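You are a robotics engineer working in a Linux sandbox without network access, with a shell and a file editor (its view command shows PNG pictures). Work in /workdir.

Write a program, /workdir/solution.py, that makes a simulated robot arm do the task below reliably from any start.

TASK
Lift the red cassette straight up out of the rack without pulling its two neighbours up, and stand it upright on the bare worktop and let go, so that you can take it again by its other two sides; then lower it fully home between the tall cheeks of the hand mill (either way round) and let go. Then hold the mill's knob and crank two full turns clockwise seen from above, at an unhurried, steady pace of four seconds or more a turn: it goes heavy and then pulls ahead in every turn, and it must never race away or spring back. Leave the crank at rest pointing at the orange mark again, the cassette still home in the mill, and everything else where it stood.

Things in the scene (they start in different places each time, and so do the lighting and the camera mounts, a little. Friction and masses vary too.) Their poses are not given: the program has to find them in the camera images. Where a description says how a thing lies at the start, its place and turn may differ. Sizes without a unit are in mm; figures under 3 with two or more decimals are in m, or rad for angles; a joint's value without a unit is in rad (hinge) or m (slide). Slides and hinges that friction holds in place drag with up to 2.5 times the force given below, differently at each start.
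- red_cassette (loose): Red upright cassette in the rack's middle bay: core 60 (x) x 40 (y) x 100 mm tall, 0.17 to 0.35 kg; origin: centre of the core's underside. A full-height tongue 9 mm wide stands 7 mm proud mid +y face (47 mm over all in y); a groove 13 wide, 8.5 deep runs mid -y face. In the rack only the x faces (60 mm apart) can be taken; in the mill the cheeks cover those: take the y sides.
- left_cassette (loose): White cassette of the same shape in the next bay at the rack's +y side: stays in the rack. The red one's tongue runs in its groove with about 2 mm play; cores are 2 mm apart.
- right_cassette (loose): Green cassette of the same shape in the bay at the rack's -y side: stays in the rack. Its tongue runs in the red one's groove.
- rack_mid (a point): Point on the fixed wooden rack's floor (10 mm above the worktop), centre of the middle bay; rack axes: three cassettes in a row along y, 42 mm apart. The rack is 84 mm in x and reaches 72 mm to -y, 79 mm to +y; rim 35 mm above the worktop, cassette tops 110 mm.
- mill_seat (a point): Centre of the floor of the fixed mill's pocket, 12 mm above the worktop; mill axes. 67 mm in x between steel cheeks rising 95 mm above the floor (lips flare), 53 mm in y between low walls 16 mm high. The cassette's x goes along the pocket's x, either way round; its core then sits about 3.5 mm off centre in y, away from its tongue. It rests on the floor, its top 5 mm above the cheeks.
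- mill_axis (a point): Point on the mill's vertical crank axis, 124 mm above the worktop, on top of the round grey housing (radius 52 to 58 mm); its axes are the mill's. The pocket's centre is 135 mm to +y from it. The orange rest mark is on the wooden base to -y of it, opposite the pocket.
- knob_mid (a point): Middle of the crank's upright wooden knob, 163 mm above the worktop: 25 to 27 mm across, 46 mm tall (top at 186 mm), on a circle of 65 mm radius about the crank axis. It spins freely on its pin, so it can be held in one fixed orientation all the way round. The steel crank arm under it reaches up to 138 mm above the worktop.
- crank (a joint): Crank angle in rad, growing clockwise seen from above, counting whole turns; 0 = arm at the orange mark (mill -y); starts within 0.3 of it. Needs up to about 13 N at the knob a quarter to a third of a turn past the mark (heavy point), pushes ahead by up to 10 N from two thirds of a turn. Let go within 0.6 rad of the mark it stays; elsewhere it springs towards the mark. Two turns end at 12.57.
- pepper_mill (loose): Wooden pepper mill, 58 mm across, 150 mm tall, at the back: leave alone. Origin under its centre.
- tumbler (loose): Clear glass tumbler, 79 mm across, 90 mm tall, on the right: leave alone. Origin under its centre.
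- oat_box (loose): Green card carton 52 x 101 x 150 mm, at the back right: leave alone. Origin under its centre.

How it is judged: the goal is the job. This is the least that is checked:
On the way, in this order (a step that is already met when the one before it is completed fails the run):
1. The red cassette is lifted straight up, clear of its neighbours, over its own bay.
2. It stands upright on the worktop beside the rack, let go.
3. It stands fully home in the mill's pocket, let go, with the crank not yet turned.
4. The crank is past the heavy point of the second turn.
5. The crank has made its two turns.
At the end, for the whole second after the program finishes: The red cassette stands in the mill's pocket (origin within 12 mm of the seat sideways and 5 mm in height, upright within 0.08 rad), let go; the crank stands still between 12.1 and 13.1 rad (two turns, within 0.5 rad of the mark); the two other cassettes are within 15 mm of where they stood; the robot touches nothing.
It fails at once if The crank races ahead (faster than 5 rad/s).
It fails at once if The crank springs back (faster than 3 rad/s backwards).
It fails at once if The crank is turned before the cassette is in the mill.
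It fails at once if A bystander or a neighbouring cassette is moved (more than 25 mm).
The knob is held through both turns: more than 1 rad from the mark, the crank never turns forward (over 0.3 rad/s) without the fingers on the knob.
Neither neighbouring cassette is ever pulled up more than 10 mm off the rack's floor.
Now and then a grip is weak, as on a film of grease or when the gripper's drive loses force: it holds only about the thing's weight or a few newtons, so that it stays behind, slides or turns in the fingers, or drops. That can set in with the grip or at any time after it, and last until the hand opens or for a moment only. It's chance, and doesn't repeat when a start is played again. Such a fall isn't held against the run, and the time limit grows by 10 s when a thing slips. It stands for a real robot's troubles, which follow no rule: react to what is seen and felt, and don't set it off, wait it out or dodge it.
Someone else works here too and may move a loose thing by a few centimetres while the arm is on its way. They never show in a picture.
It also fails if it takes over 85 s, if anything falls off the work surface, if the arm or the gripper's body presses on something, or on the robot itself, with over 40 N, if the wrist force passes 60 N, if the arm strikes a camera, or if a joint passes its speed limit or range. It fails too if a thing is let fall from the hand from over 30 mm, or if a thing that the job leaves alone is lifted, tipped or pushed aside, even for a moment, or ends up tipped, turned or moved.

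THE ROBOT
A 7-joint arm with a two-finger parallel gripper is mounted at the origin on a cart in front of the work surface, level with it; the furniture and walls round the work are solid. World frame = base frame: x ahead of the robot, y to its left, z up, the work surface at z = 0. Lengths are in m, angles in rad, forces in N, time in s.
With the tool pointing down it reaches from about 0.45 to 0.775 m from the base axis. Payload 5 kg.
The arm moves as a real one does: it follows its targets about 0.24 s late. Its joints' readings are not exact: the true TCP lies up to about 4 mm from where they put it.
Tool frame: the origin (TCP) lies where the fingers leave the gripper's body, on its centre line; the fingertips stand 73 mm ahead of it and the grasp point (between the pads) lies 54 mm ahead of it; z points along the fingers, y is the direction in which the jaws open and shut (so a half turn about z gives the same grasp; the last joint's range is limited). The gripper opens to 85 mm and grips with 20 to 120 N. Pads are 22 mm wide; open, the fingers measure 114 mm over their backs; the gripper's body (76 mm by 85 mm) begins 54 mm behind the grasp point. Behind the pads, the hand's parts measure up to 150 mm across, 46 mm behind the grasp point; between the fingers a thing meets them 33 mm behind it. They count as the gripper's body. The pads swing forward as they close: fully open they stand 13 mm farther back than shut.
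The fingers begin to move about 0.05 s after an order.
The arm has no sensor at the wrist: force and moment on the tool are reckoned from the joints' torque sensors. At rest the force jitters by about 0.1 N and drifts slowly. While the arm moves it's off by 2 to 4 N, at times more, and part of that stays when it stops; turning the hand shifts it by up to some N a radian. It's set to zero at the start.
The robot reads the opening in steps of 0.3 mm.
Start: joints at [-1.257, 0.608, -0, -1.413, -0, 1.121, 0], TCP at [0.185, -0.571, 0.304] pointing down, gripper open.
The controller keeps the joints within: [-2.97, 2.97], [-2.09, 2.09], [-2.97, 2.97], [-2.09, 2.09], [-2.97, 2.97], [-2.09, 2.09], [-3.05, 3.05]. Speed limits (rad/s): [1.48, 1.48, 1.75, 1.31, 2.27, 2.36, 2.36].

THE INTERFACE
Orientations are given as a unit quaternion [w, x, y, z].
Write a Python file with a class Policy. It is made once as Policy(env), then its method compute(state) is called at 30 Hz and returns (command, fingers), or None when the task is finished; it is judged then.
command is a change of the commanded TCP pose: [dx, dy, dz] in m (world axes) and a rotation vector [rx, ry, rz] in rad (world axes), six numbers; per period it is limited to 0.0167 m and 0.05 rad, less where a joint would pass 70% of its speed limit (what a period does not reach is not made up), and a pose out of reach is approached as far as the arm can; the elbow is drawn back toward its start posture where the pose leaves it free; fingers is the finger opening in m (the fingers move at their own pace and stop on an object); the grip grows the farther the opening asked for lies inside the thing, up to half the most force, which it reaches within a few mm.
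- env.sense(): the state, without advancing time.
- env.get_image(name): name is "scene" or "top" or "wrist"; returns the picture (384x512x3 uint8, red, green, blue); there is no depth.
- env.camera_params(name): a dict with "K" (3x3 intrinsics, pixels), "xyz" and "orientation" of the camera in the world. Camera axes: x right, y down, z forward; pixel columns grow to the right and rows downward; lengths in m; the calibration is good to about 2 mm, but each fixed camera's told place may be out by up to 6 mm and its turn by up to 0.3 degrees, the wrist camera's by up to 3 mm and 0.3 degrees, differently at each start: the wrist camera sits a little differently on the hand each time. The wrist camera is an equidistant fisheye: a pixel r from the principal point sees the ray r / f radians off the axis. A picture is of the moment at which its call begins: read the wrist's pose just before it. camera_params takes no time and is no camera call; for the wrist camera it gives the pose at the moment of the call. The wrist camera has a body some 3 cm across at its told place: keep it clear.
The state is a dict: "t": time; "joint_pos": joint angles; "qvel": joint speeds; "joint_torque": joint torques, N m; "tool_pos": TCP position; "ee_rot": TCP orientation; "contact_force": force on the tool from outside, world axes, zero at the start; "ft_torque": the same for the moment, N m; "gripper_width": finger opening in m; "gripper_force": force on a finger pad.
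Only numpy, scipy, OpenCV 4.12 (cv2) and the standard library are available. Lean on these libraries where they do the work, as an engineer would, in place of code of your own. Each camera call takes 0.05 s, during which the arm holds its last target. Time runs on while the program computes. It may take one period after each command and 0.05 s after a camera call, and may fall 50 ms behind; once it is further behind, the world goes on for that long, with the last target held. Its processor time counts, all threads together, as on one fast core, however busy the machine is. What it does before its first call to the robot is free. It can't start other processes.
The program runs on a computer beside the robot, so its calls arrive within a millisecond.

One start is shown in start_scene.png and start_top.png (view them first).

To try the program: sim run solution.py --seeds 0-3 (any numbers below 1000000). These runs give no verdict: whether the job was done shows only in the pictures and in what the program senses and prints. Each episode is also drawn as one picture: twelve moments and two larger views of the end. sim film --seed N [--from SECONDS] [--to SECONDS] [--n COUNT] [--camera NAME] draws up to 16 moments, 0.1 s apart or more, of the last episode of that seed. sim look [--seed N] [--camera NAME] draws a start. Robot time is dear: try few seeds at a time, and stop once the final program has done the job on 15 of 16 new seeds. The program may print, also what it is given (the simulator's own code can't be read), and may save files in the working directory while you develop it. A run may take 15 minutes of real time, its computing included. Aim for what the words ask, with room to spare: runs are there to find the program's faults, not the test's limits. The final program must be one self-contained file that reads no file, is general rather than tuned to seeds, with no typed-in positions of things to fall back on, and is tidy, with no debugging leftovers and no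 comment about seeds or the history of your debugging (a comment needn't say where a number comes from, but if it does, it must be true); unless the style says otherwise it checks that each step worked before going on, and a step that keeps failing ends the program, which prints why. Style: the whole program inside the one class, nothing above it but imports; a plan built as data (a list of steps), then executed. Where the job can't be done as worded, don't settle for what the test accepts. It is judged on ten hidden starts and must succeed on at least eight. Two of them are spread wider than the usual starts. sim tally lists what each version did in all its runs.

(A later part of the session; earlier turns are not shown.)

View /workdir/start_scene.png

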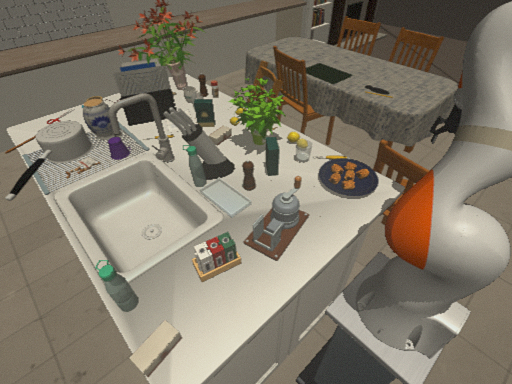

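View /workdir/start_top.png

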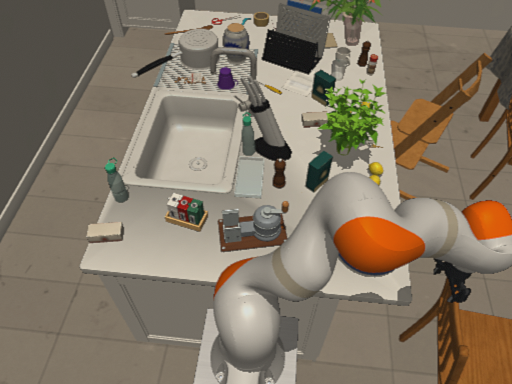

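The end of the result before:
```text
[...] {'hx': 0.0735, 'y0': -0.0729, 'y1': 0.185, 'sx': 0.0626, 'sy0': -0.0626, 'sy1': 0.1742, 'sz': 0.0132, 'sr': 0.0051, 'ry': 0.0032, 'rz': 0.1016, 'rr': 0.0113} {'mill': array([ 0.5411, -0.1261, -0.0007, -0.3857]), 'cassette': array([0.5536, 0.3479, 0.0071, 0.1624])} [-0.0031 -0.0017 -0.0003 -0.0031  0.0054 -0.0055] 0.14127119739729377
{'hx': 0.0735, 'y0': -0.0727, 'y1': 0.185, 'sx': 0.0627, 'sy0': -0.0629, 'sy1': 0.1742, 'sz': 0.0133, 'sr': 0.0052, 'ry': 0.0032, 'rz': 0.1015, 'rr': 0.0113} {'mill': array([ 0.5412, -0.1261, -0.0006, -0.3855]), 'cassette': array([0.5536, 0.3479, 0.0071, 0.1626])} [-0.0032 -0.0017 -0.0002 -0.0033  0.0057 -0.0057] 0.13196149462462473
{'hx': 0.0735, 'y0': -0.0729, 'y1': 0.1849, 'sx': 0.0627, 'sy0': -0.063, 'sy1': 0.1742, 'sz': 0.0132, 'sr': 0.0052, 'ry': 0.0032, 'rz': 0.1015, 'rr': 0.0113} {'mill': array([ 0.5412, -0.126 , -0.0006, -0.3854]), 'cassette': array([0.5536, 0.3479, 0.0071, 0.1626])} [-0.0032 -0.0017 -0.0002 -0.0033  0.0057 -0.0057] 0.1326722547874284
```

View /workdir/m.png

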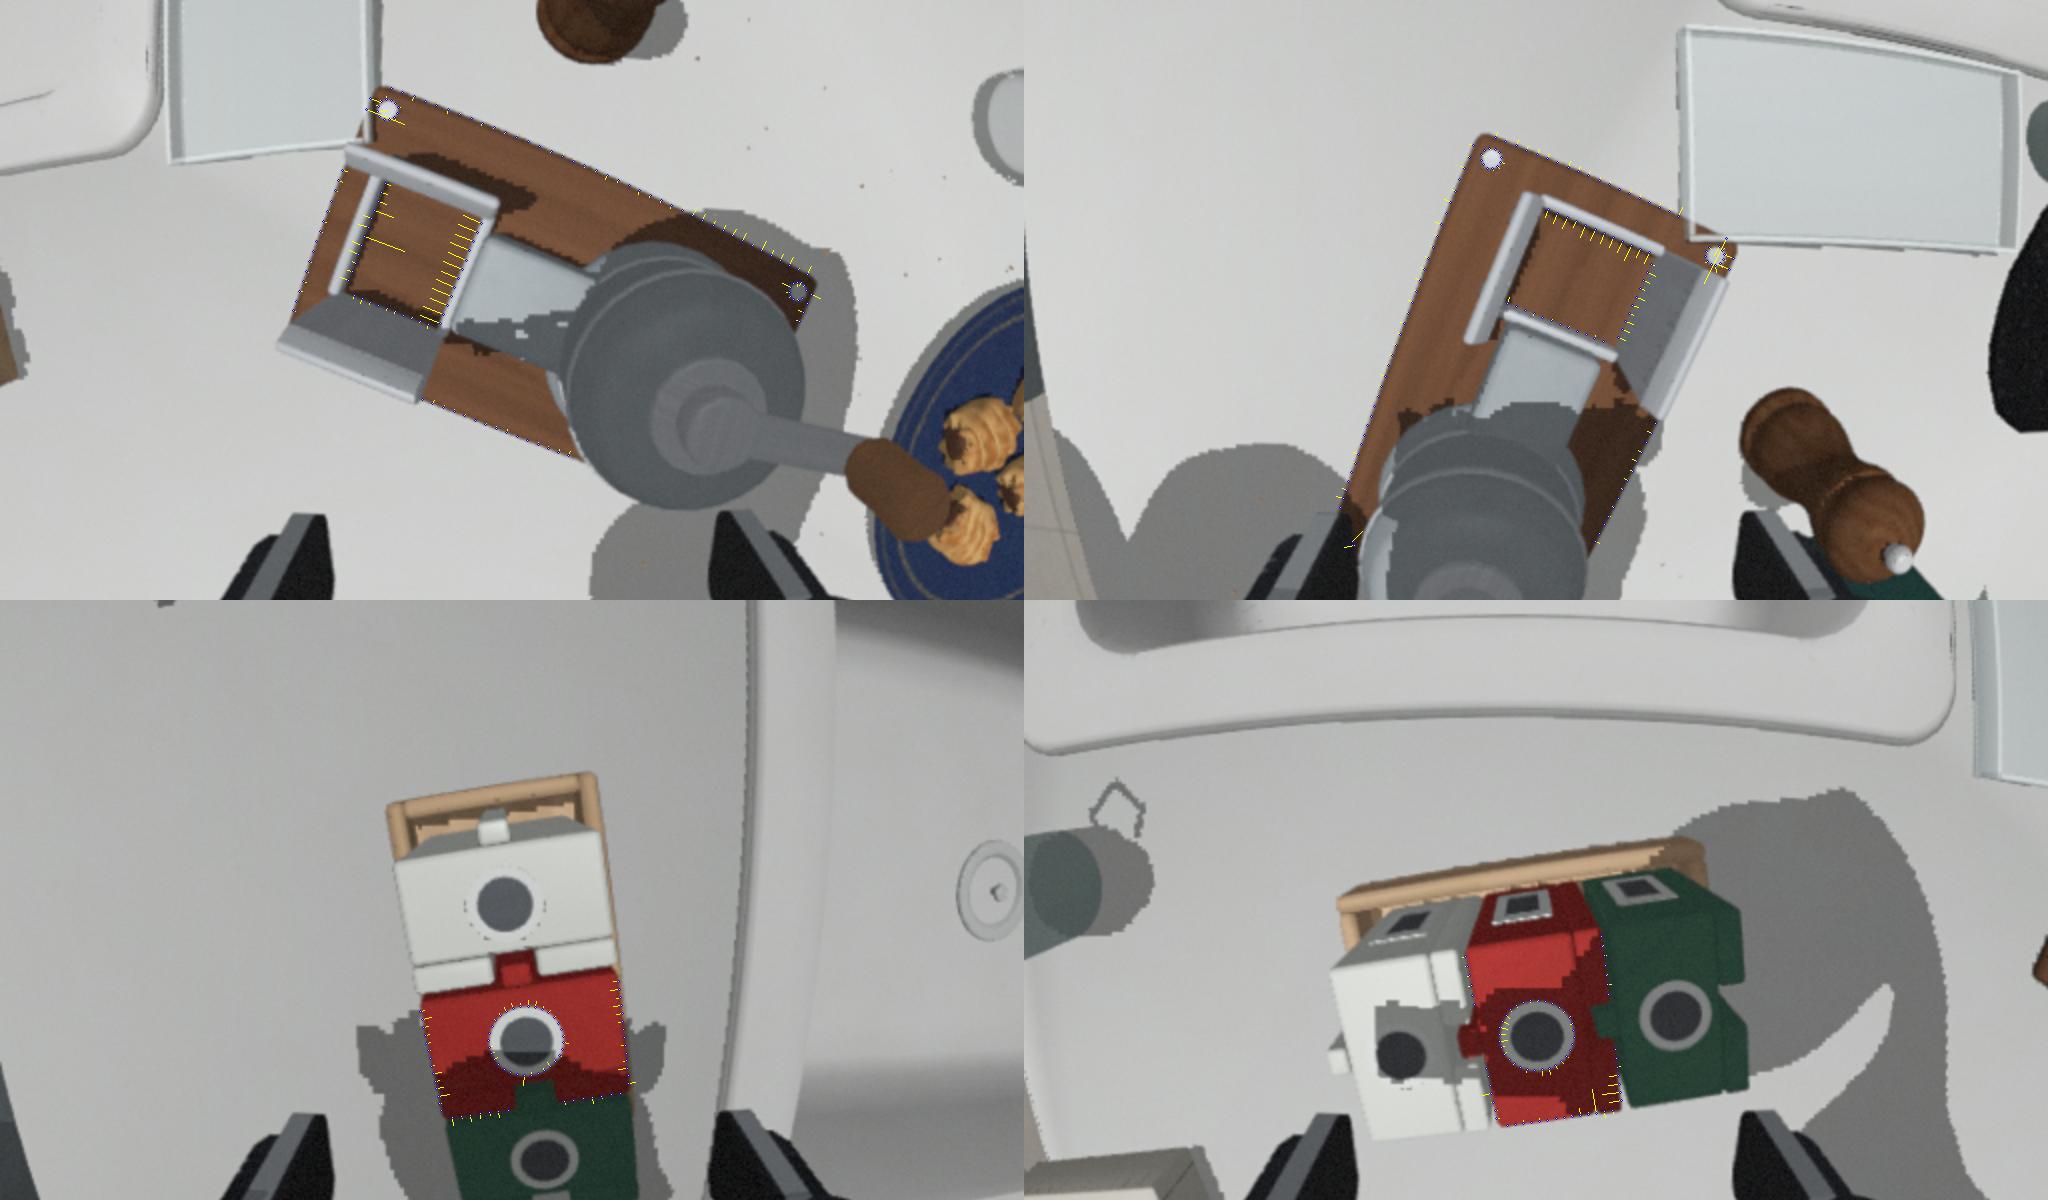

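```bash
cd /workdir; cat > solution.py <<'E'
from types import SimpleNamespace

import cv2
import numpy as np
from scipy.optimize import least_squares
from scipy.spatial.transform import Rotation


class Policy:
    """Moves the red cassette from its rack into the hand mill and cranks the mill twice round.

    The hand points straight down, so the pose of the hand and of each thing is (x, y, z, yaw).
    Steps are generators that yield one command a period and raise Trouble when a check fails.
    """

    class Trouble(Exception):
        """A step did not work; `resume` names the step to go on with, if not the planned one."""

        def __init__(self, why, resume=None):
            super().__init__(why)
            self.resume = resume

    RATE = 30
    LAG = 0.108                     # the arm follows like two first-order lags of this length
    TRIES = 3
    OPEN = 0.085

    RED, WOOD = 0.36, 0.11          # least (r - g) / (r + g) of each, in light and in shadow
    HEIGHT = 0.100                  # the cassette's
    RING = (0.0, 0.0032, 0.1015)    # centre of the white ring on the cassette's top
    MIDDLE = (0.0, 0.0035, 0.0)     # middle of the cassette's underside, tongue included
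    RACK_FLOOR = 0.010
    RACK_OUTLINE = (0.042, -0.072, 0.079)       # half width, least y, greatest y
    MILL_OUTLINE = (0.0735, -0.073, 0.185)      # the same for the base, from the crank axis
    SEAT = (0.0, 0.135, 0.012)
    CHEEK_TOP = 0.107
    CRANK_RADIUS = 0.065
    TURN_TIME = 5.0

    HANG = 0.130                    # from the TCP down to the underside of the held cassette
    HOVER = 0.215                   # the same height when looking at the cassette
    KNOB_TCP = 0.221                # height of the TCP when holding the knob

    def __init__(self, env):
        self.env = env
        self.models = {"mill": self.mill_edges(), "cassette": self.cassette_edges()}
        self.mount = np.zeros(6)    # shift and turn of the wrist camera from its told pose
        self.state = env.sense()
        self.target = self.hand()
        self.fingers = self.OPEN
        self.mill = self.rack = self.cassette = self.spot = self.held = self.crank = None
        self.sights = []
        plan = [
            # name, action, step to go back to when it fails
            ("survey", self.survey, "survey"),
            ("measure mill", self.measure_mill, "measure mill"),
            ("measure rack", self.measure_rack, "measure rack"),
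            ("take from rack", self.take_from_rack, "take from rack"),
            ("lift clear", self.lift_clear, "take from rack"),
            ("stand on worktop", self.stand_on_worktop, "take again"),
            ("take again", self.take_again, "take again"),
            ("carry to mill", self.carry_to_mill, "take again"),
            ("lower home", self.lower_home, "take again"),
            ("check seat", self.check_seat, "take again"),
            ("take knob", self.take_knob, "take knob"),
            ("crank", self.turn_crank, "take knob"),
            ("check crank", self.check_crank, "take knob"),
        ]
        self.commands = self.execute(plan)

    def compute(self, state):
        self.state = state
        return next(self.commands, None)

    def execute(self, plan):
        names = [name for name, _, _ in plan]
        failures = dict.fromkeys(names, 0)
        index = 0
        while index < len(plan):
            name, action, fallback = plan[index]
            try:
                yield from action()
                index += 1
            except self.Trouble as trouble:
                failures[name] += 1
                if failures[name] >= self.TRIES:
                    print(f"Giving up: '{name}' failed {self.TRIES} times: {trouble}")
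                    return
                print(f"{self.state['t']:.1f} s: '{name}' failed: {trouble}")
                index = names.index(trouble.resume or fallback)
        print(f"Done after {self.state['t']:.1f} s")

    def require(self, condition, why):
        if not condition:
            raise self.Trouble(why)

    # ---------------------------------------------------------------- steps

    def survey(self):
        """Find the red cassette and the mill roughly with the fixed camera."""
        yield from self.wait(1 / self.RATE)
        self.scene = self.look("scene")
        self.rack = np.r_[self.find_red(self.scene, 0.08), self.RACK_FLOOR, 0.0]
        self.mill = self.find_base(self.scene, (0.6, 0.0), 0.42, 0.005, np.arange(-1.2, 1.2, 0.08))

    def measure_mill(self):
        """Look at the mill with the hand turned two ways, and fit its pose."""
        views = []
        for place, turn in (((0.0, 0.0, 0.31), -np.pi / 2), ((-0.03, 0.08, 0.29), 0.0)):
            yield from self.move(self.pose_on(self.mill, place, turn))
            yield from self.settle()
            views.append(self.look())
        yaws = self.mill[3] + np.arange(-0.3, 0.3, 0.025)
        rough = self.find_base(views[-1], self.mill[:2], 0.27, 0.0025, yaws)
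        self.sights = [(view, "mill") for view in views]
        self.mill = self.fit(self.sights, {"mill": rough})["mill"]
        floor = self.edge_points(views[-1], "mill", self.mill, 4)[0]
        self.require(np.sum(np.abs(floor[:, 2] - 0.0135) < 1e-6) >= 12, "the mill's screws are not seen")

    def measure_rack(self):
        """Look at the red cassette two ways; all four views together calibrate the camera."""
        yield from self.move(self.pose_on(self.rack, (0.0, 0.0, self.HOVER + 0.03)))
        yield from self.settle()
        first = self.look()
        self.rack = self.find_cassette(first, self.RACK_FLOOR)
        wrist_angle = np.arctan2(self.rack[1], self.rack[0]) - self.rack[3] + np.pi / 2
        self.rack_turn = -np.pi / 2 if wrist_angle < 2.8 else np.pi / 2
        yield from self.move(self.pose_on(self.rack, (0.0, 0.0, self.HOVER), self.rack_turn))
        yield from self.settle()
        sights = self.sights + [(first, "cassette"), (self.look(), "cassette")]
        poses = self.fit(sights, {"mill": self.mill, "cassette": self.rack}, calibrate=True)
        self.mill, self.rack = poses["mill"], poses["cassette"]
        self.spot = self.choose_spot()

    def take_from_rack(self):
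        """Take the red cassette by its x faces."""
        yield from self.open_hand()
        yield from self.move(self.pose_on(self.rack, (0.0, 0.0, self.HOVER), self.rack_turn))
        yield from self.settle()
        self.cassette = self.find_cassette(self.look(), self.rack[2])
        yield from self.take(self.pose_on(self.cassette, (0.0, 0.0, self.HANG), self.rack_turn), 0.060)

    def lift_clear(self):
        """Lift straight up; a cassette that slips is put back in its bay."""
        bay = self.target.copy()
        outcome = yield from self.move(bay + [0, 0, self.HEIGHT + 0.018, 0], 0.10, watch=self.slipped)
        yield from self.settle()
        if outcome or self.slipped():
            yield from self.set_down(bay)
            raise self.Trouble("the cassette slipped")

    def stand_on_worktop(self):
        """Stand the cassette on the chosen spot and let go."""
        floor = self.rack[2] - self.RACK_FLOOR
        yield from self.move(np.r_[self.spot, self.target[2:]], 0.18, watch=self.lost)
        self.cassette = np.r_[self.spot, floor, self.cassette[3]]
        self.require(not self.lost(), "the cassette dropped")
        yield from self.set_down(np.r_[self.spot, floor + self.HANG, self.target[3]])

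    def take_again(self):
        """Find the cassette standing on the worktop and take it by its y sides."""
        floor = self.rack[2] - self.RACK_FLOOR
        yield from self.open_hand()
        yield from self.rise(self.HOVER)
        for _ in range(self.TRIES):
            turn = self.half_turn(self.cassette[3], self.mill[3])
            yield from self.move(self.pose_on(self.cassette, (0.0, 0.0, self.HOVER), turn))
            yield from self.settle()
            before, self.cassette = self.cassette, self.find_cassette(self.look(), floor)
            if np.linalg.norm(self.cassette[:2] - before[:2]) < 0.015:
                break
        turn = self.half_turn(self.cassette[3], self.mill[3])
        yield from self.take(self.pose_on(self.cassette, np.add(self.MIDDLE, (0, 0, self.HANG)), turn), 0.047)

    def carry_to_mill(self):
        """Bring the cassette over the pocket; one that slips on the way is stood down again."""
        start = self.target.copy()
        over = self.over_seat(self.CHEEK_TOP + 0.015)
        outcome = yield from self.move(np.r_[start[:2], over[2], start[3]], 0.15, watch=self.slipped)
        if not outcome:
            outcome = yield from self.move(over, 0.18, watch=self.slipped)
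        if outcome:
            if not self.lost():
                yield from self.move(np.r_[start[:2], self.target[2], start[3]], 0.18, watch=self.lost)
            yield from self.set_down(start)
            raise self.Trouble("the cassette slipped")

    def lower_home(self):
        """Lower the cassette to the pocket's floor, feeling for it if the low walls are met."""
        yield from self.settle()
        for shift in (0.0, 0.003, -0.003, 0.006, -0.006):
            home = self.over_seat(self.SEAT[2], shift)
            yield from self.move(np.r_[home[:2], self.target[2], home[3]])
            outcome = yield from self.move(home + [0, 0, 0.024, 0], 0.08, limit=12.0)
            if not outcome:
                yield from self.feel_down(home[2] - 0.005)
            if self.target[2] < home[2] + 0.006 or self.lost():
                break
            yield from self.move(self.target + [0, 0, 0.006, 0])
        yield from self.open_hand(0.068)

    def check_seat(self):
        yield from self.rise(self.HOVER + self.SEAT[2])
        yield from self.settle()
        seat = self.place(self.mill, self.SEAT)
        self.cassette = self.find_cassette(self.look(), seat[2])
        error = self.place(self.cassette, self.MIDDLE) - seat
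        self.require(np.linalg.norm(error[:2]) < 0.007 and abs(error[2]) < 0.006, "the cassette is not home")

    def take_knob(self):
        yield from self.view_knob()
        grip = self.pose_on(self.mill, self.knob_at(self.crank, self.KNOB_TCP))
        yield from self.move(grip + [0, 0, 0.05, 0])
        yield from self.grip(grip, 0.026)

    def turn_crank(self):
        """Lead the knob round at a steady pace, giving way to force along the crank arm."""
        rate, ramp = 2 * np.pi / self.TURN_TIME, 0.5
        start, end = self.crank, 4 * np.pi
        angle, speed, stretch = start, 0.0, 0.0
        offset = self.target - self.pose_on(self.mill, self.knob_at(angle, self.KNOB_TCP))
        while angle < end:
            speed = min(speed + rate / ramp / self.RATE, rate, np.sqrt(2 * rate / ramp * (end - angle)))
            angle = min(angle + speed / self.RATE, end)
            radius = (self.CRANK_RADIUS + stretch) * (1 + (self.LAG * speed) ** 2)
            yield self.command(self.pose_on(self.mill, self.knob_at(angle, self.KNOB_TCP, radius)) + offset)
            self.require(self.state["gripper_width"] > 0.018, "the knob was lost")
        yield from self.wait(0.6)
        yield from self.open_hand(0.060)

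    def check_crank(self):
        yield from self.view_knob()
        self.require(abs(self.crank) < 0.2, "the crank is not at the mark")

    # ---------------------------------------------------------------- handling

    def take(self, grip, width):
        """Grip the cassette and note how it sits in the hand."""
        yield from self.move(np.r_[grip[:2], self.target[2], grip[3]])
        yield from self.grip(grip, width)
        view = self.look()
        pose = self.fit([(view, "cassette")], {"cassette": self.cassette}, reaches=(16, 6, 3))["cassette"]
        self.held = self.relative(view.hand, pose)

    def grip(self, pose, width):
        """Come straight down with the hand open and close it on a thing of the given width."""
        above = self.target.copy()
        if (yield from self.move(pose, 0.10, limit=10.0)):
            yield from self.move(above)
            raise self.Trouble("the fingers met something on the way down")
        yield from self.settle()
        yield from self.work_fingers(0.0)
        found = self.state["gripper_width"]
        if abs(found - width) > 0.004:
            yield from self.open_hand()
            yield from self.move(above)
            raise self.Trouble(f"the fingers closed to {found * 1000:.0f} mm, not {width * 1000:.0f} mm")

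    def set_down(self, pose):
        """Lower the cassette onto what it stood on with the hand at `pose`, and let go."""
        if not self.lost():
            if not (yield from self.move(pose + [0, 0, 0.007, 0], 0.12, limit=10.0)):
                yield from self.feel_down(pose[2] - 0.005)
        yield from self.open_hand()

    def lost(self):
        return self.state["gripper_width"] < 0.035

    def slipped(self):
        """Whether the cassette has left the place in the hand where it was taken."""
        if self.lost():
            return True
        view = self.look()
        pose = self.pose_on(view.hand, self.held[:3], self.held[3])
        points, seen, normals = self.edge_points(view, "cassette", pose, 8)
        shift = np.abs(((self.project(view, self.place(pose, points)) - seen) * normals).sum(1))
        return np.sum(shift[points[:, 2] == self.RING[2]] < 3.0) < 12

    def over_seat(self, height, shift=0.0):
        """Hand pose that puts the held cassette `height` above the worktop over the pocket."""
        yaw = self.mill[3]
        middle = self.place(self.held, self.MIDDLE)
        goal = self.pose_on(self.mill, (self.SEAT[0], self.SEAT[1] + shift, height))
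        return np.r_[self.place(goal, (-middle[0], 0.0, self.HANG)), yaw]

    def view_knob(self):
        """Measure the crank's angle, from where the knob shows against the grey housing."""
        yield from self.open_hand(0.060)
        yield from self.rise(0.285)
        yield from self.move(self.pose_on(self.mill, (-0.045, -0.12, 0.295)))
        yield from self.settle()
        self.crank = self.find_knob(self.look())

    def knob_at(self, angle, height, radius=CRANK_RADIUS):
        return np.array([-radius * np.sin(angle), -radius * np.cos(angle), height])

    def choose_spot(self):
        """A bare place beside the rack with room for the open hand, on the way to the mill."""
        seat = self.place(self.mill, self.SEAT)
        grid = self.grid(self.rack[:2], 0.35, 0.005, 0.0)
        grey = cv2.cvtColor(self.sample(self.scene.image, self.project(self.scene, grid)), cv2.COLOR_RGB2GRAY)
        bare = cv2.distanceTransform(255 - cv2.Canny(grey, 30, 60), cv2.DIST_L2, 3) * 0.005
        room = np.minimum(self.gap(grid, self.rack, self.RACK_OUTLINE),
                          self.gap(grid, self.mill, self.MILL_OUTLINE) + 0.01)
        reach = np.linalg.norm(grid, axis=2)
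        cost = (2 * np.linalg.norm(grid - self.rack[:3], axis=2) + np.linalg.norm(grid - seat, axis=2)
                + 20 * np.maximum(0.115 - room, 0) + 5 * np.maximum(0.06 - bare, 0))
        allowed = ((reach > 0.46) & (reach < 0.72) & (room > 0.08) & (grid[..., 1] < self.rack[1])
                   & (grid[..., 0] < (self.rack[0] + seat[0]) / 2))
        self.require(allowed.any(), "there is no room to stand the cassette")
        return grid[allowed][np.argmin(cost[allowed])][:2]

    # ---------------------------------------------------------------- motion

    def command(self, pose):
        step, self.target = pose - self.target, np.array(pose)
        return np.r_[step[:3], 0.0, 0.0, step[3]], self.fingers

    def wait(self, seconds):
        for _ in range(round(seconds * self.RATE)):
            yield self.command(self.target)

    def settle(self):
        """Wait until the arm has caught up with its target."""
        for _ in range(self.RATE):
            error = self.hand() - self.target
            if np.linalg.norm(error[:3]) < 0.001 and abs(self.wrap(error[3])) < 0.008:
                return
            yield self.command(self.target)

    def move(self, goal, speed=0.35, limit=None, watch=None):
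        """Move in a straight line. Returns True if stopped by a force over `limit` or by `watch`."""
        start = self.target.copy()
        way = goal - start
        distance = np.linalg.norm(way[:3])
        swing = np.arctan2(goal[1], goal[0]) - np.arctan2(start[1], start[0])
        duration = max(1.5 * distance / speed, 1.5 * abs(way[2]) / 0.2, np.sqrt(6 * distance / 1.5),
                       1.5 * max(abs(way[3]), abs(way[3] - swing)) / 1.4, 1.5 * abs(swing) / 0.8)
        periods = int(np.ceil(duration * self.RATE))
        rest = self.state["contact_force"][2]
        for period in range(1, periods + 1):
            share = period / periods
            yield self.command(start + way * share ** 2 * (3 - 2 * share))
            if limit and self.state["contact_force"][2] - rest > limit:
                yield from self.back_off()
                return True
            if watch and period % 4 == 0 and watch():
                return True
        return False

    def feel_down(self, lowest):
        """Creep down until something bears the load. Returns whether it did."""
        rest = self.state["contact_force"][2]
        while self.hand()[2] > lowest + 0.0005:
            step = min(0.02 / self.RATE, self.target[2] - lowest + 0.002)
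            yield self.command(self.target - [0, 0, step, 0])
            if self.state["contact_force"][2] - rest > 6.0:
                yield from self.back_off()
                return True
            if step < 1e-6:
                break
        return False

    def back_off(self):
        """Bring the target, which runs ahead of the arm, back up to where the arm is."""
        height = self.hand()[2]
        while self.target[2] < height - 1e-6:
            yield self.command(self.target + [0, 0, min(height - self.target[2], 0.008), 0])

    def rise(self, height):
        if self.target[2] < height:
            yield from self.move(np.r_[self.target[:2], height, self.target[3]])

    def work_fingers(self, opening):
        """Order an opening and wait until the fingers have stopped."""
        self.fingers = opening
        widths = []
        while len(widths) < 6 or (np.ptp(widths[-4:]) > 0.0005 and len(widths) < 2 * self.RATE):
            yield self.command(self.target)
            widths.append(self.state["gripper_width"])

    def open_hand(self, opening=OPEN):
        if self.fingers < opening:
            yield from self.work_fingers(opening)

    # ---------------------------------------------------------------- geometry

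    def hand(self, state=None):
        state = state or self.state
        axis = Rotation.from_quat(state["ee_rot"], scalar_first=True).apply([1, 0, 0])
        return np.r_[state["tool_pos"], np.arctan2(axis[1], axis[0])]

    @staticmethod
    def wrap(angle):
        return (angle + np.pi) % (2 * np.pi) - np.pi

    @staticmethod
    def half_turn(yaw, near):
        """The multiple of a half turn that brings `yaw` closest to `near`."""
        return np.pi * np.round((near - yaw) / np.pi)

    @staticmethod
    def place(pose, points):
        """Points given in a thing's axes, in world axes."""
        c, s = np.cos(pose[3]), np.sin(pose[3])
        return np.asarray(points) @ np.array([[c, s, 0], [-s, c, 0], [0, 0, 1]]) + pose[:3]

    def local(self, pose, points):
        """World points in a thing's axes."""
        return self.place([0, 0, 0, -pose[3]], points - pose[:3])

    def pose_on(self, pose, point, turn=0.0):
        return np.r_[self.place(pose, point), pose[3] + turn]

    def relative(self, frame, pose):
        return np.r_[self.local(frame, pose[:3]), pose[3] - frame[3]]

    def gap(self, points, pose, outline):
        """Level distance from world points to a thing's rectangular outline."""
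        x, y, _ = np.moveaxis(self.local(pose, points), -1, 0)
        return np.hypot(np.maximum(np.abs(x) - outline[0], 0), y - np.clip(y, *outline[1:]))

    @staticmethod
    def grid(centre, half, pitch, height):
        """A level square of world points; rows run along x and columns along y."""
        steps = np.arange(-round(half / pitch), round(half / pitch) + 1) * pitch
        x, y = np.meshgrid(centre[0] + steps, centre[1] + steps, indexing="ij")
        return np.dstack([x, y, np.full_like(x, height)])

    # ---------------------------------------------------------------- edge models
    # A row is a point on an upright face: x, y, the face's normal, the height of the edge that
    # shows when the face is turned to the camera, the height of the one that shows when it is
    # turned away (nan: none), and 1 if the colour lies behind the face or -1 if before it.

    @staticmethod
    def face(start, end, count, facing, averted, side=1):
        along = np.subtract(end, start) / np.linalg.norm(np.subtract(end, start))
        return np.c_[np.linspace(start, end, count),
                     np.tile([along[1], -along[0], facing, averted, side], (count, 1))]

    @staticmethod
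    def disc(centre, radius, count):
        angles = np.linspace(0, 2 * np.pi, count, endpoint=False)
        normals = np.c_[np.cos(angles), np.sin(angles)]
        return np.c_[centre[:2] + radius * normals, normals, np.tile([centre[2], centre[2], -1], (count, 1))]

    def mill_edges(self):
        """The wooden base's outline, the pocket's floor and the four screws."""
        x, near, far = self.MILL_OUTLINE
        return np.vstack([
            self.face((x, -0.065), (x, 0.177), 40, 0.001, 0.011),
            self.face((-x, 0.177), (-x, -0.065), 40, 0.001, 0.011),
            self.face((0.065, far), (-0.065, far), 24, 0.001, 0.011),
            self.face((-0.065, near), (0.065, near), 24, 0.001, 0.011),
            self.face((-0.027, 0.161), (0.027, 0.161), 12, 0.012, 0.028, -1),
            self.face((0.027, 0.109), (-0.027, 0.109), 12, 0.012, 0.028, -1),
            self.face((0.0335, 0.156), (0.0335, 0.114), 10, 0.012, np.nan, -1),
            self.face((-0.0335, 0.114), (-0.0335, 0.156), 10, 0.012, np.nan, -1),
            *[self.disc((sx, sy, 0.0135), 0.0051, 12) for sx in (-0.0627, 0.0627) for sy in (-0.063, 0.1745)]])

    def cassette_edges(self):
        """The outline of the cassette's top, with tongue and groove, and its ring."""
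        top = (np.nan, self.HEIGHT - 0.0005)
        return np.vstack([
            self.face((0.03, -0.017), (0.03, 0.017), 14, *top),
            self.face((-0.03, 0.017), (-0.03, -0.017), 14, *top),
            self.face((0.027, 0.02), (0.009, 0.02), 7, *top),
            self.face((-0.009, 0.02), (-0.027, 0.02), 7, *top),
            self.face((-0.027, -0.02), (-0.009, -0.02), 7, *top),
            self.face((0.009, -0.02), (0.027, -0.02), 7, *top),
            self.face((0.003, 0.027), (-0.003, 0.027), 3, *top),
            self.disc(self.RING, 0.0113, 32)])

    # ---------------------------------------------------------------- vision

    def look(self, name="wrist"):
        """Take a picture. `tint` is red less green; `hue` is that as a share of the brightness."""
        hand = self.hand(self.env.sense())
        camera = self.env.camera_params(name)
        image = self.env.get_image(name)
        red, green = image[..., 0].astype(np.float32), image[..., 1].astype(np.float32)
        return SimpleNamespace(
            hand=hand, image=image, fisheye=name == "wrist", K=camera["K"], xyz=camera["xyz"],
            axes=Rotation.from_quat(camera["orientation"], scalar_first=True).as_matrix(),
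            tint=red - green, hue=cv2.blur(red - green, (3, 3)) / (cv2.blur(red + green, (3, 3)) + 8))

    def project(self, view, points, mount=None):
        rays = (points - view.xyz) @ view.axes
        if not view.fisheye:
            return rays[..., :2] / rays[..., 2:] * view.K[0, 0] + view.K[:2, 2]
        mount = self.mount if mount is None else mount
        rays = (rays - mount[:3]) @ Rotation.from_rotvec(mount[3:]).as_matrix()
        off_axis = np.hypot(rays[..., :1], rays[..., 1:2]) + 1e-12
        return rays[..., :2] * np.arctan2(off_axis, rays[..., 2:]) / off_axis * view.K[0, 0] + view.K[:2, 2]

    @staticmethod
    def sample(image, pixels):
        return cv2.remap(image, pixels.astype(np.float32), None, cv2.INTER_LINEAR)

    def red_mask(self, view):
        green, blue = (cv2.blur(view.image[..., i].astype(np.float32), (3, 3)) for i in (1, 2))
        return ((view.hue > self.RED) & (green - blue < 0.25 * cv2.blur(view.tint, (3, 3)))).astype(np.float32)

    def find_red(self, view, height):
        """Where the largest red patch within reach lies on the level plane at `height`."""
        grid = self.grid((0.6, 0.1), 0.55, 0.004, height)
        mask = self.sample(self.red_mask(view), self.project(view, grid)) > 0.5
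        mask &= np.abs(np.linalg.norm(grid[..., :2], axis=2) - 0.6) < 0.25
        count, labels, stats, _ = cv2.connectedComponentsWithStats(mask.astype(np.uint8))
        self.require(count > 1 and stats[1:, cv2.CC_STAT_AREA].max() > 30, "the red cassette is not seen")
        return grid[labels == 1 + np.argmax(stats[1:, cv2.CC_STAT_AREA])].mean(0)[:2]

    def find_base(self, view, centre, half, pitch, yaws):
        """Rough pose of the mill, by matching its wooden base round the grey housing."""
        grid = self.grid(centre, half, pitch, self.SEAT[2])
        mask = ((view.hue > self.WOOD) & (view.hue < self.RED)).astype(np.float32)
        wood = self.sample(mask, self.project(view, grid))
        patch = self.grid((0, 0), 0.15, pitch, 0.0)
        best, margin = (-np.inf, None), len(patch) // 2
        for yaw in yaws:
            middle = self.place([0, 0, 0, yaw], (0.0, np.mean(self.MILL_OUTLINE[1:]), 0.0))
            gap = self.gap(patch, np.r_[-middle, yaw], self.MILL_OUTLINE)
            weights = np.select([np.linalg.norm(patch + middle, axis=2) < 0.055, gap == 0, gap < 0.02], [-1, 1, -1])
            scores = cv2.matchTemplate(wood, weights.astype(np.float32), cv2.TM_CCORR)
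            _, score, _, (column, row) = cv2.minMaxLoc(scores)
            if score > best[0]:
                best = score, np.r_[(grid[row + margin, column + margin] - middle)[:2], 0.0, yaw]
        self.require(best[0] * pitch ** 2 > 0.004, "the mill is not seen")
        return best[1]

    def find_cassette(self, view, floor):
        """Pose of the red cassette, standing upright on a surface at about the height `floor`."""
        pitch, top = 0.001, floor + self.RING[2]
        grid = self.grid(self.find_red(view, top), 0.09, pitch, top)
        red = self.sample(self.red_mask(view), self.project(view, grid))
        radius = np.linalg.norm(self.grid((0, 0), 0.015, pitch, 0.0), axis=2)
        hole, rim = radius < 0.0105, (radius > 0.012) & (radius < 0.0145)
        scores = cv2.matchTemplate(red, (rim / rim.sum() - hole / hole.sum()).astype(np.float32), cv2.TM_CCORR)
        _, score, _, (column, row) = cv2.minMaxLoc(scores)
        self.require(score > 0.7, "the cassette's top is not seen")
        ring = grid[row + len(radius) // 2, column + len(radius) // 2]

        outline = self.models["cassette"]
        outline = np.c_[outline[:, :2], np.full(len(outline), self.HEIGHT)], np.c_[outline[:, 2:4], np.zeros(len(outline))] * outline[:, 6:]
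        pairs = np.stack([outline[0] - 0.0015 * outline[1], outline[0] + 0.0015 * outline[1]])
        poses = [np.r_[ring - self.place([0, 0, 0, yaw], self.RING), yaw] for yaw in np.arange(-np.pi, np.pi, 0.04)]
        points = np.concatenate([self.place(pose, pairs) for pose in poses])
        sides = self.sample(self.red_mask(view), self.project(view, points)).mean(1)
        pose = poses[np.argmax(sides[::2] - sides[1::2])]
        return self.fit([(view, "cassette")], {"cassette": pose}, reaches=(5, 3))["cassette"]

    def find_knob(self, view):
        """The crank angle, near the mark, at which the knob's two sides fit the picture best."""
        angles = np.arange(-0.8, 0.8, 0.004)
        heights = np.linspace(0.150, 0.178, 12)
        axis = self.place(self.mill, [[self.knob_at(angle, z) for z in heights] for angle in angles])
        across = np.cross(axis - view.xyz, [0, 0, 1])
        across /= np.linalg.norm(across, axis=2, keepdims=True)
        mask = (view.hue > self.WOOD).astype(np.float32)
        scores = sum(sign * self.sample(mask, self.project(view, axis + side * radius * across)).mean(1)
                     for side in (-1, 1) for radius, sign in ((0.010, 0.5), (0.0155, -0.5)))
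        self.require(scores.max() > 0.45, "the knob is not seen near the mark")
        return np.average(angles, weights=np.maximum(scores - 0.8 * scores.max(), 0))

    def edge_points(self, view, name, pose, reach):
        """Model points whose colour edge is found within `reach` pixels, its pixels and its normals."""
        model = self.models[name]
        facing = ((self.local(pose, view.xyz)[:2] - model[:, :2]) * model[:, 2:4]).sum(1) > 0
        height = np.where(facing, model[:, 4], model[:, 5])
        model, height = model[np.isfinite(height)], height[np.isfinite(height)]
        points = np.c_[model[:, :2], height]
        pixels = self.project(view, self.place(pose, points))
        ahead = points + 0.001 * np.c_[-model[:, 3], model[:, 2], np.zeros(len(model))]
        along = self.project(view, self.place(pose, ahead)) - pixels
        along /= np.linalg.norm(along, axis=1, keepdims=True)
        normals = np.c_[-along[:, 1], along[:, 0]] * model[:, 6:]

        offsets = np.arange(-reach - 3, reach + 3.1, 0.5)
        lines = pixels[:, None] + offsets[:, None] * normals[:, None]
        tint = sum(self.sample(view.tint, lines + k * along[:, None]) for k in (-1, 0, 1))
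        coloured = self.sample(view.hue, lines) > (self.RED if name == "cassette" else self.WOOD)
        drop = tint[:, 3:-7] - tint[:, 7:-3]
        peak = np.argmax(drop * (coloured[:, :-10] & ~coloured[:, 10:]), axis=1)
        found = np.flatnonzero((peak > 0) & (peak < drop.shape[1] - 1))
        before, at, after = (drop[found, peak[found] + k] for k in (-1, 0, 1))
        fraction = np.clip(0.5 * (after - before) / np.maximum(2 * at - before - after, 1e-3), -1, 1)
        shift = offsets[peak[found] + 5] + 0.5 * fraction
        return points[found], pixels[found] + shift[:, None] * normals[found], normals[found]

    def fit(self, sights, poses, calibrate=False, reaches=(8, 4, 2.5)):
        """Fit the poses of things, and the wrist camera's mount if asked, to their edges in views."""
        names = list(poses)
        heights = np.array([poses[name][2] for name in names])
        values = np.concatenate([poses[name] for name in names] + [self.mount] * calibrate)

        def unpack(values):
            return dict(zip(names, values[:4 * len(names)].reshape(-1, 4))), values[-6:] if calibrate else self.mount

        def misfit(values, edges):
            poses, mount = unpack(values)
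            errors = [((self.project(view, self.place(poses[name], points), mount) - seen) * normals).sum(1)
                      for (view, name), (points, seen, normals) in zip(sights, edges)]
            priors = [([poses[name][2] for name in names] - heights) / 0.004, mount / np.repeat([0.002, 0.002], 3)]
            return np.concatenate(errors + priors)

        for reach in reaches:
            edges = [self.edge_points(view, name, poses[name], reach) for view, name in sights]
            self.require(min(len(points) for points, _, _ in edges) >= 25, "too few edges are seen")
            values = least_squares(misfit, values, args=(edges,), loss="soft_l1", f_scale=0.4,
                                   x_scale=0.01, max_nfev=12).x
            poses, self.mount = unpack(values)
        return poses
E
cat > devtail.py <<'E'

import pickle,time,os
Base=Policy
class Policy(Base):
    def __init__(s,env):
        s.L=[];s.V=[];s.name=''
        np.set_printoptions(precision=4,suppress=True,linewidth=170)
        super().__init__(env)
    def execute(s,plan):
        def w(n,a):
            def g():
                s.name=n
                yield from a()
                x={'survey':lambda:(s.rack,s.mill),'measure mill':lambda:s.mill,'measure rack':lambda:(s.rack,s.mill,s.mount,s.spot),'take from rack':lambda:(s.held,s.state['gripper_width']),'take again':lambda:(s.cassette,s.held,s.state['gripper_width']),
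                 'stand on worktop':lambda:s.target[2]-s.HANG-s.rack[2]+.01,'lower home':lambda:s.relative(s.mill,s.target)-[0,.135,.142,0],'check seat':lambda:s.local(s.mill,s.place(s.cassette,s.MIDDLE))-s.SEAT,'take knob':lambda:(round(s.crank,3),s.state['gripper_width']),'check crank':lambda:round(s.crank,3)}.get(n)
                if VERB or n in('check seat','check crank','lower home'): print(f"{s.state['t']:.1f} {n}",x() if x else '')
            return g
        return super().execute([(n,w(n,a),f) for n,a,f in plan])
    def look(s,name='wrist'):
        v=super().look(name); s.V.append(dict(t=s.state['t'],step=s.name,**{k:x for k,x in vars(v).items() if k not in('tint','hue')})); return v
    def dump(s):
        key='%04d'%(int(s.V[0]['xyz'][0]*1e6)%10000); print('log',key)
        pickle.dump(dict(L=s.L,V=s.V,mill=s.mill,rack=s.rack,mount=s.mount,spot=s.spot),open(f'd/r{key}.pkl','wb'))
    def compute(s,st):
        try: r=super().compute(st)
        except BaseException: s.dump(); raise
        s.L.append((st,s.target.copy(),s.name,s.fingers))
        if r is None or len(s.L)==2300: s.dump()
        return r
E
cat > go.sh <<'E'
#!/bin/bash
# usage: go.sh seeds verbose [extra]
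(cat solution.py; echo "VERB=${2:-1}"; cat devtail.py $3) > dev.py; sim run dev.py --seeds $1
E
chmod +x go.sh; ./go.sh 0
```

```text
seed 0: stopped at 18.34 s: the force at the wrist passed 60 N (18.34 s)
  peaks (forces smoothed over 0.04 s; joint_speed as a share of its limit): {'wrist_N': 61.55, 'joint_speed': 0.5}
  printed:
    0.0 survey (array([0.5499, 0.3401, 0.01  , 0.    ]), array([ 0.5332, -0.1216,  0.    , -0.4   ]))
    5.1 measure mill [ 0.5395 -0.1262 -0.0003 -0.3929]
    9.3 measure rack (array([0.5535, 0.3481, 0.0065, 0.154 ]), array([ 0.5407, -0.126 , -0.001 , -0.3925]), array([-0.0023, -0.0021, -0.0001, -0.0034,  0.0026,  0.001 ]), array([0.4785, 0.1631]))
    11.7 take from rack (array([ 0.0006, -0.0004, -0.1293,  1.5681]), 0.059501)
    14.5 lift clear 
seed 0 drawn, picture: /workdir/pics/film_4_0.png
1 run
```

View /workdir/pics/film_4_0.png

```bash
cd /workdir; ls d; sim film --seed 0 --from 15.5 --to 18.4 --n 12 --camera wrist
```

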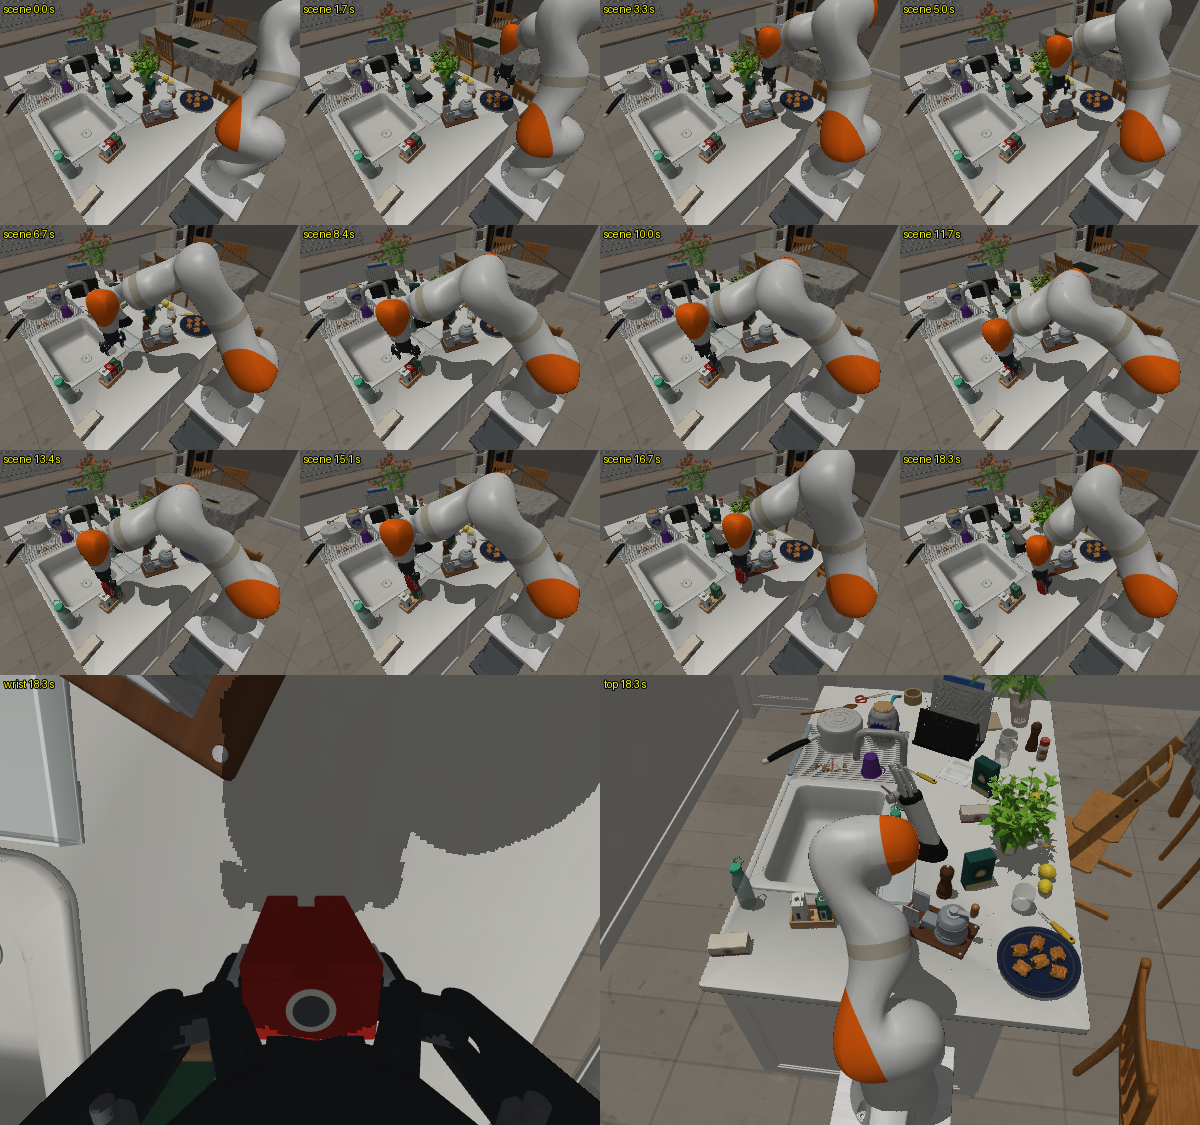

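```text
p_260182.pkl
picture: /workdir/pics/part_0_0.png
```

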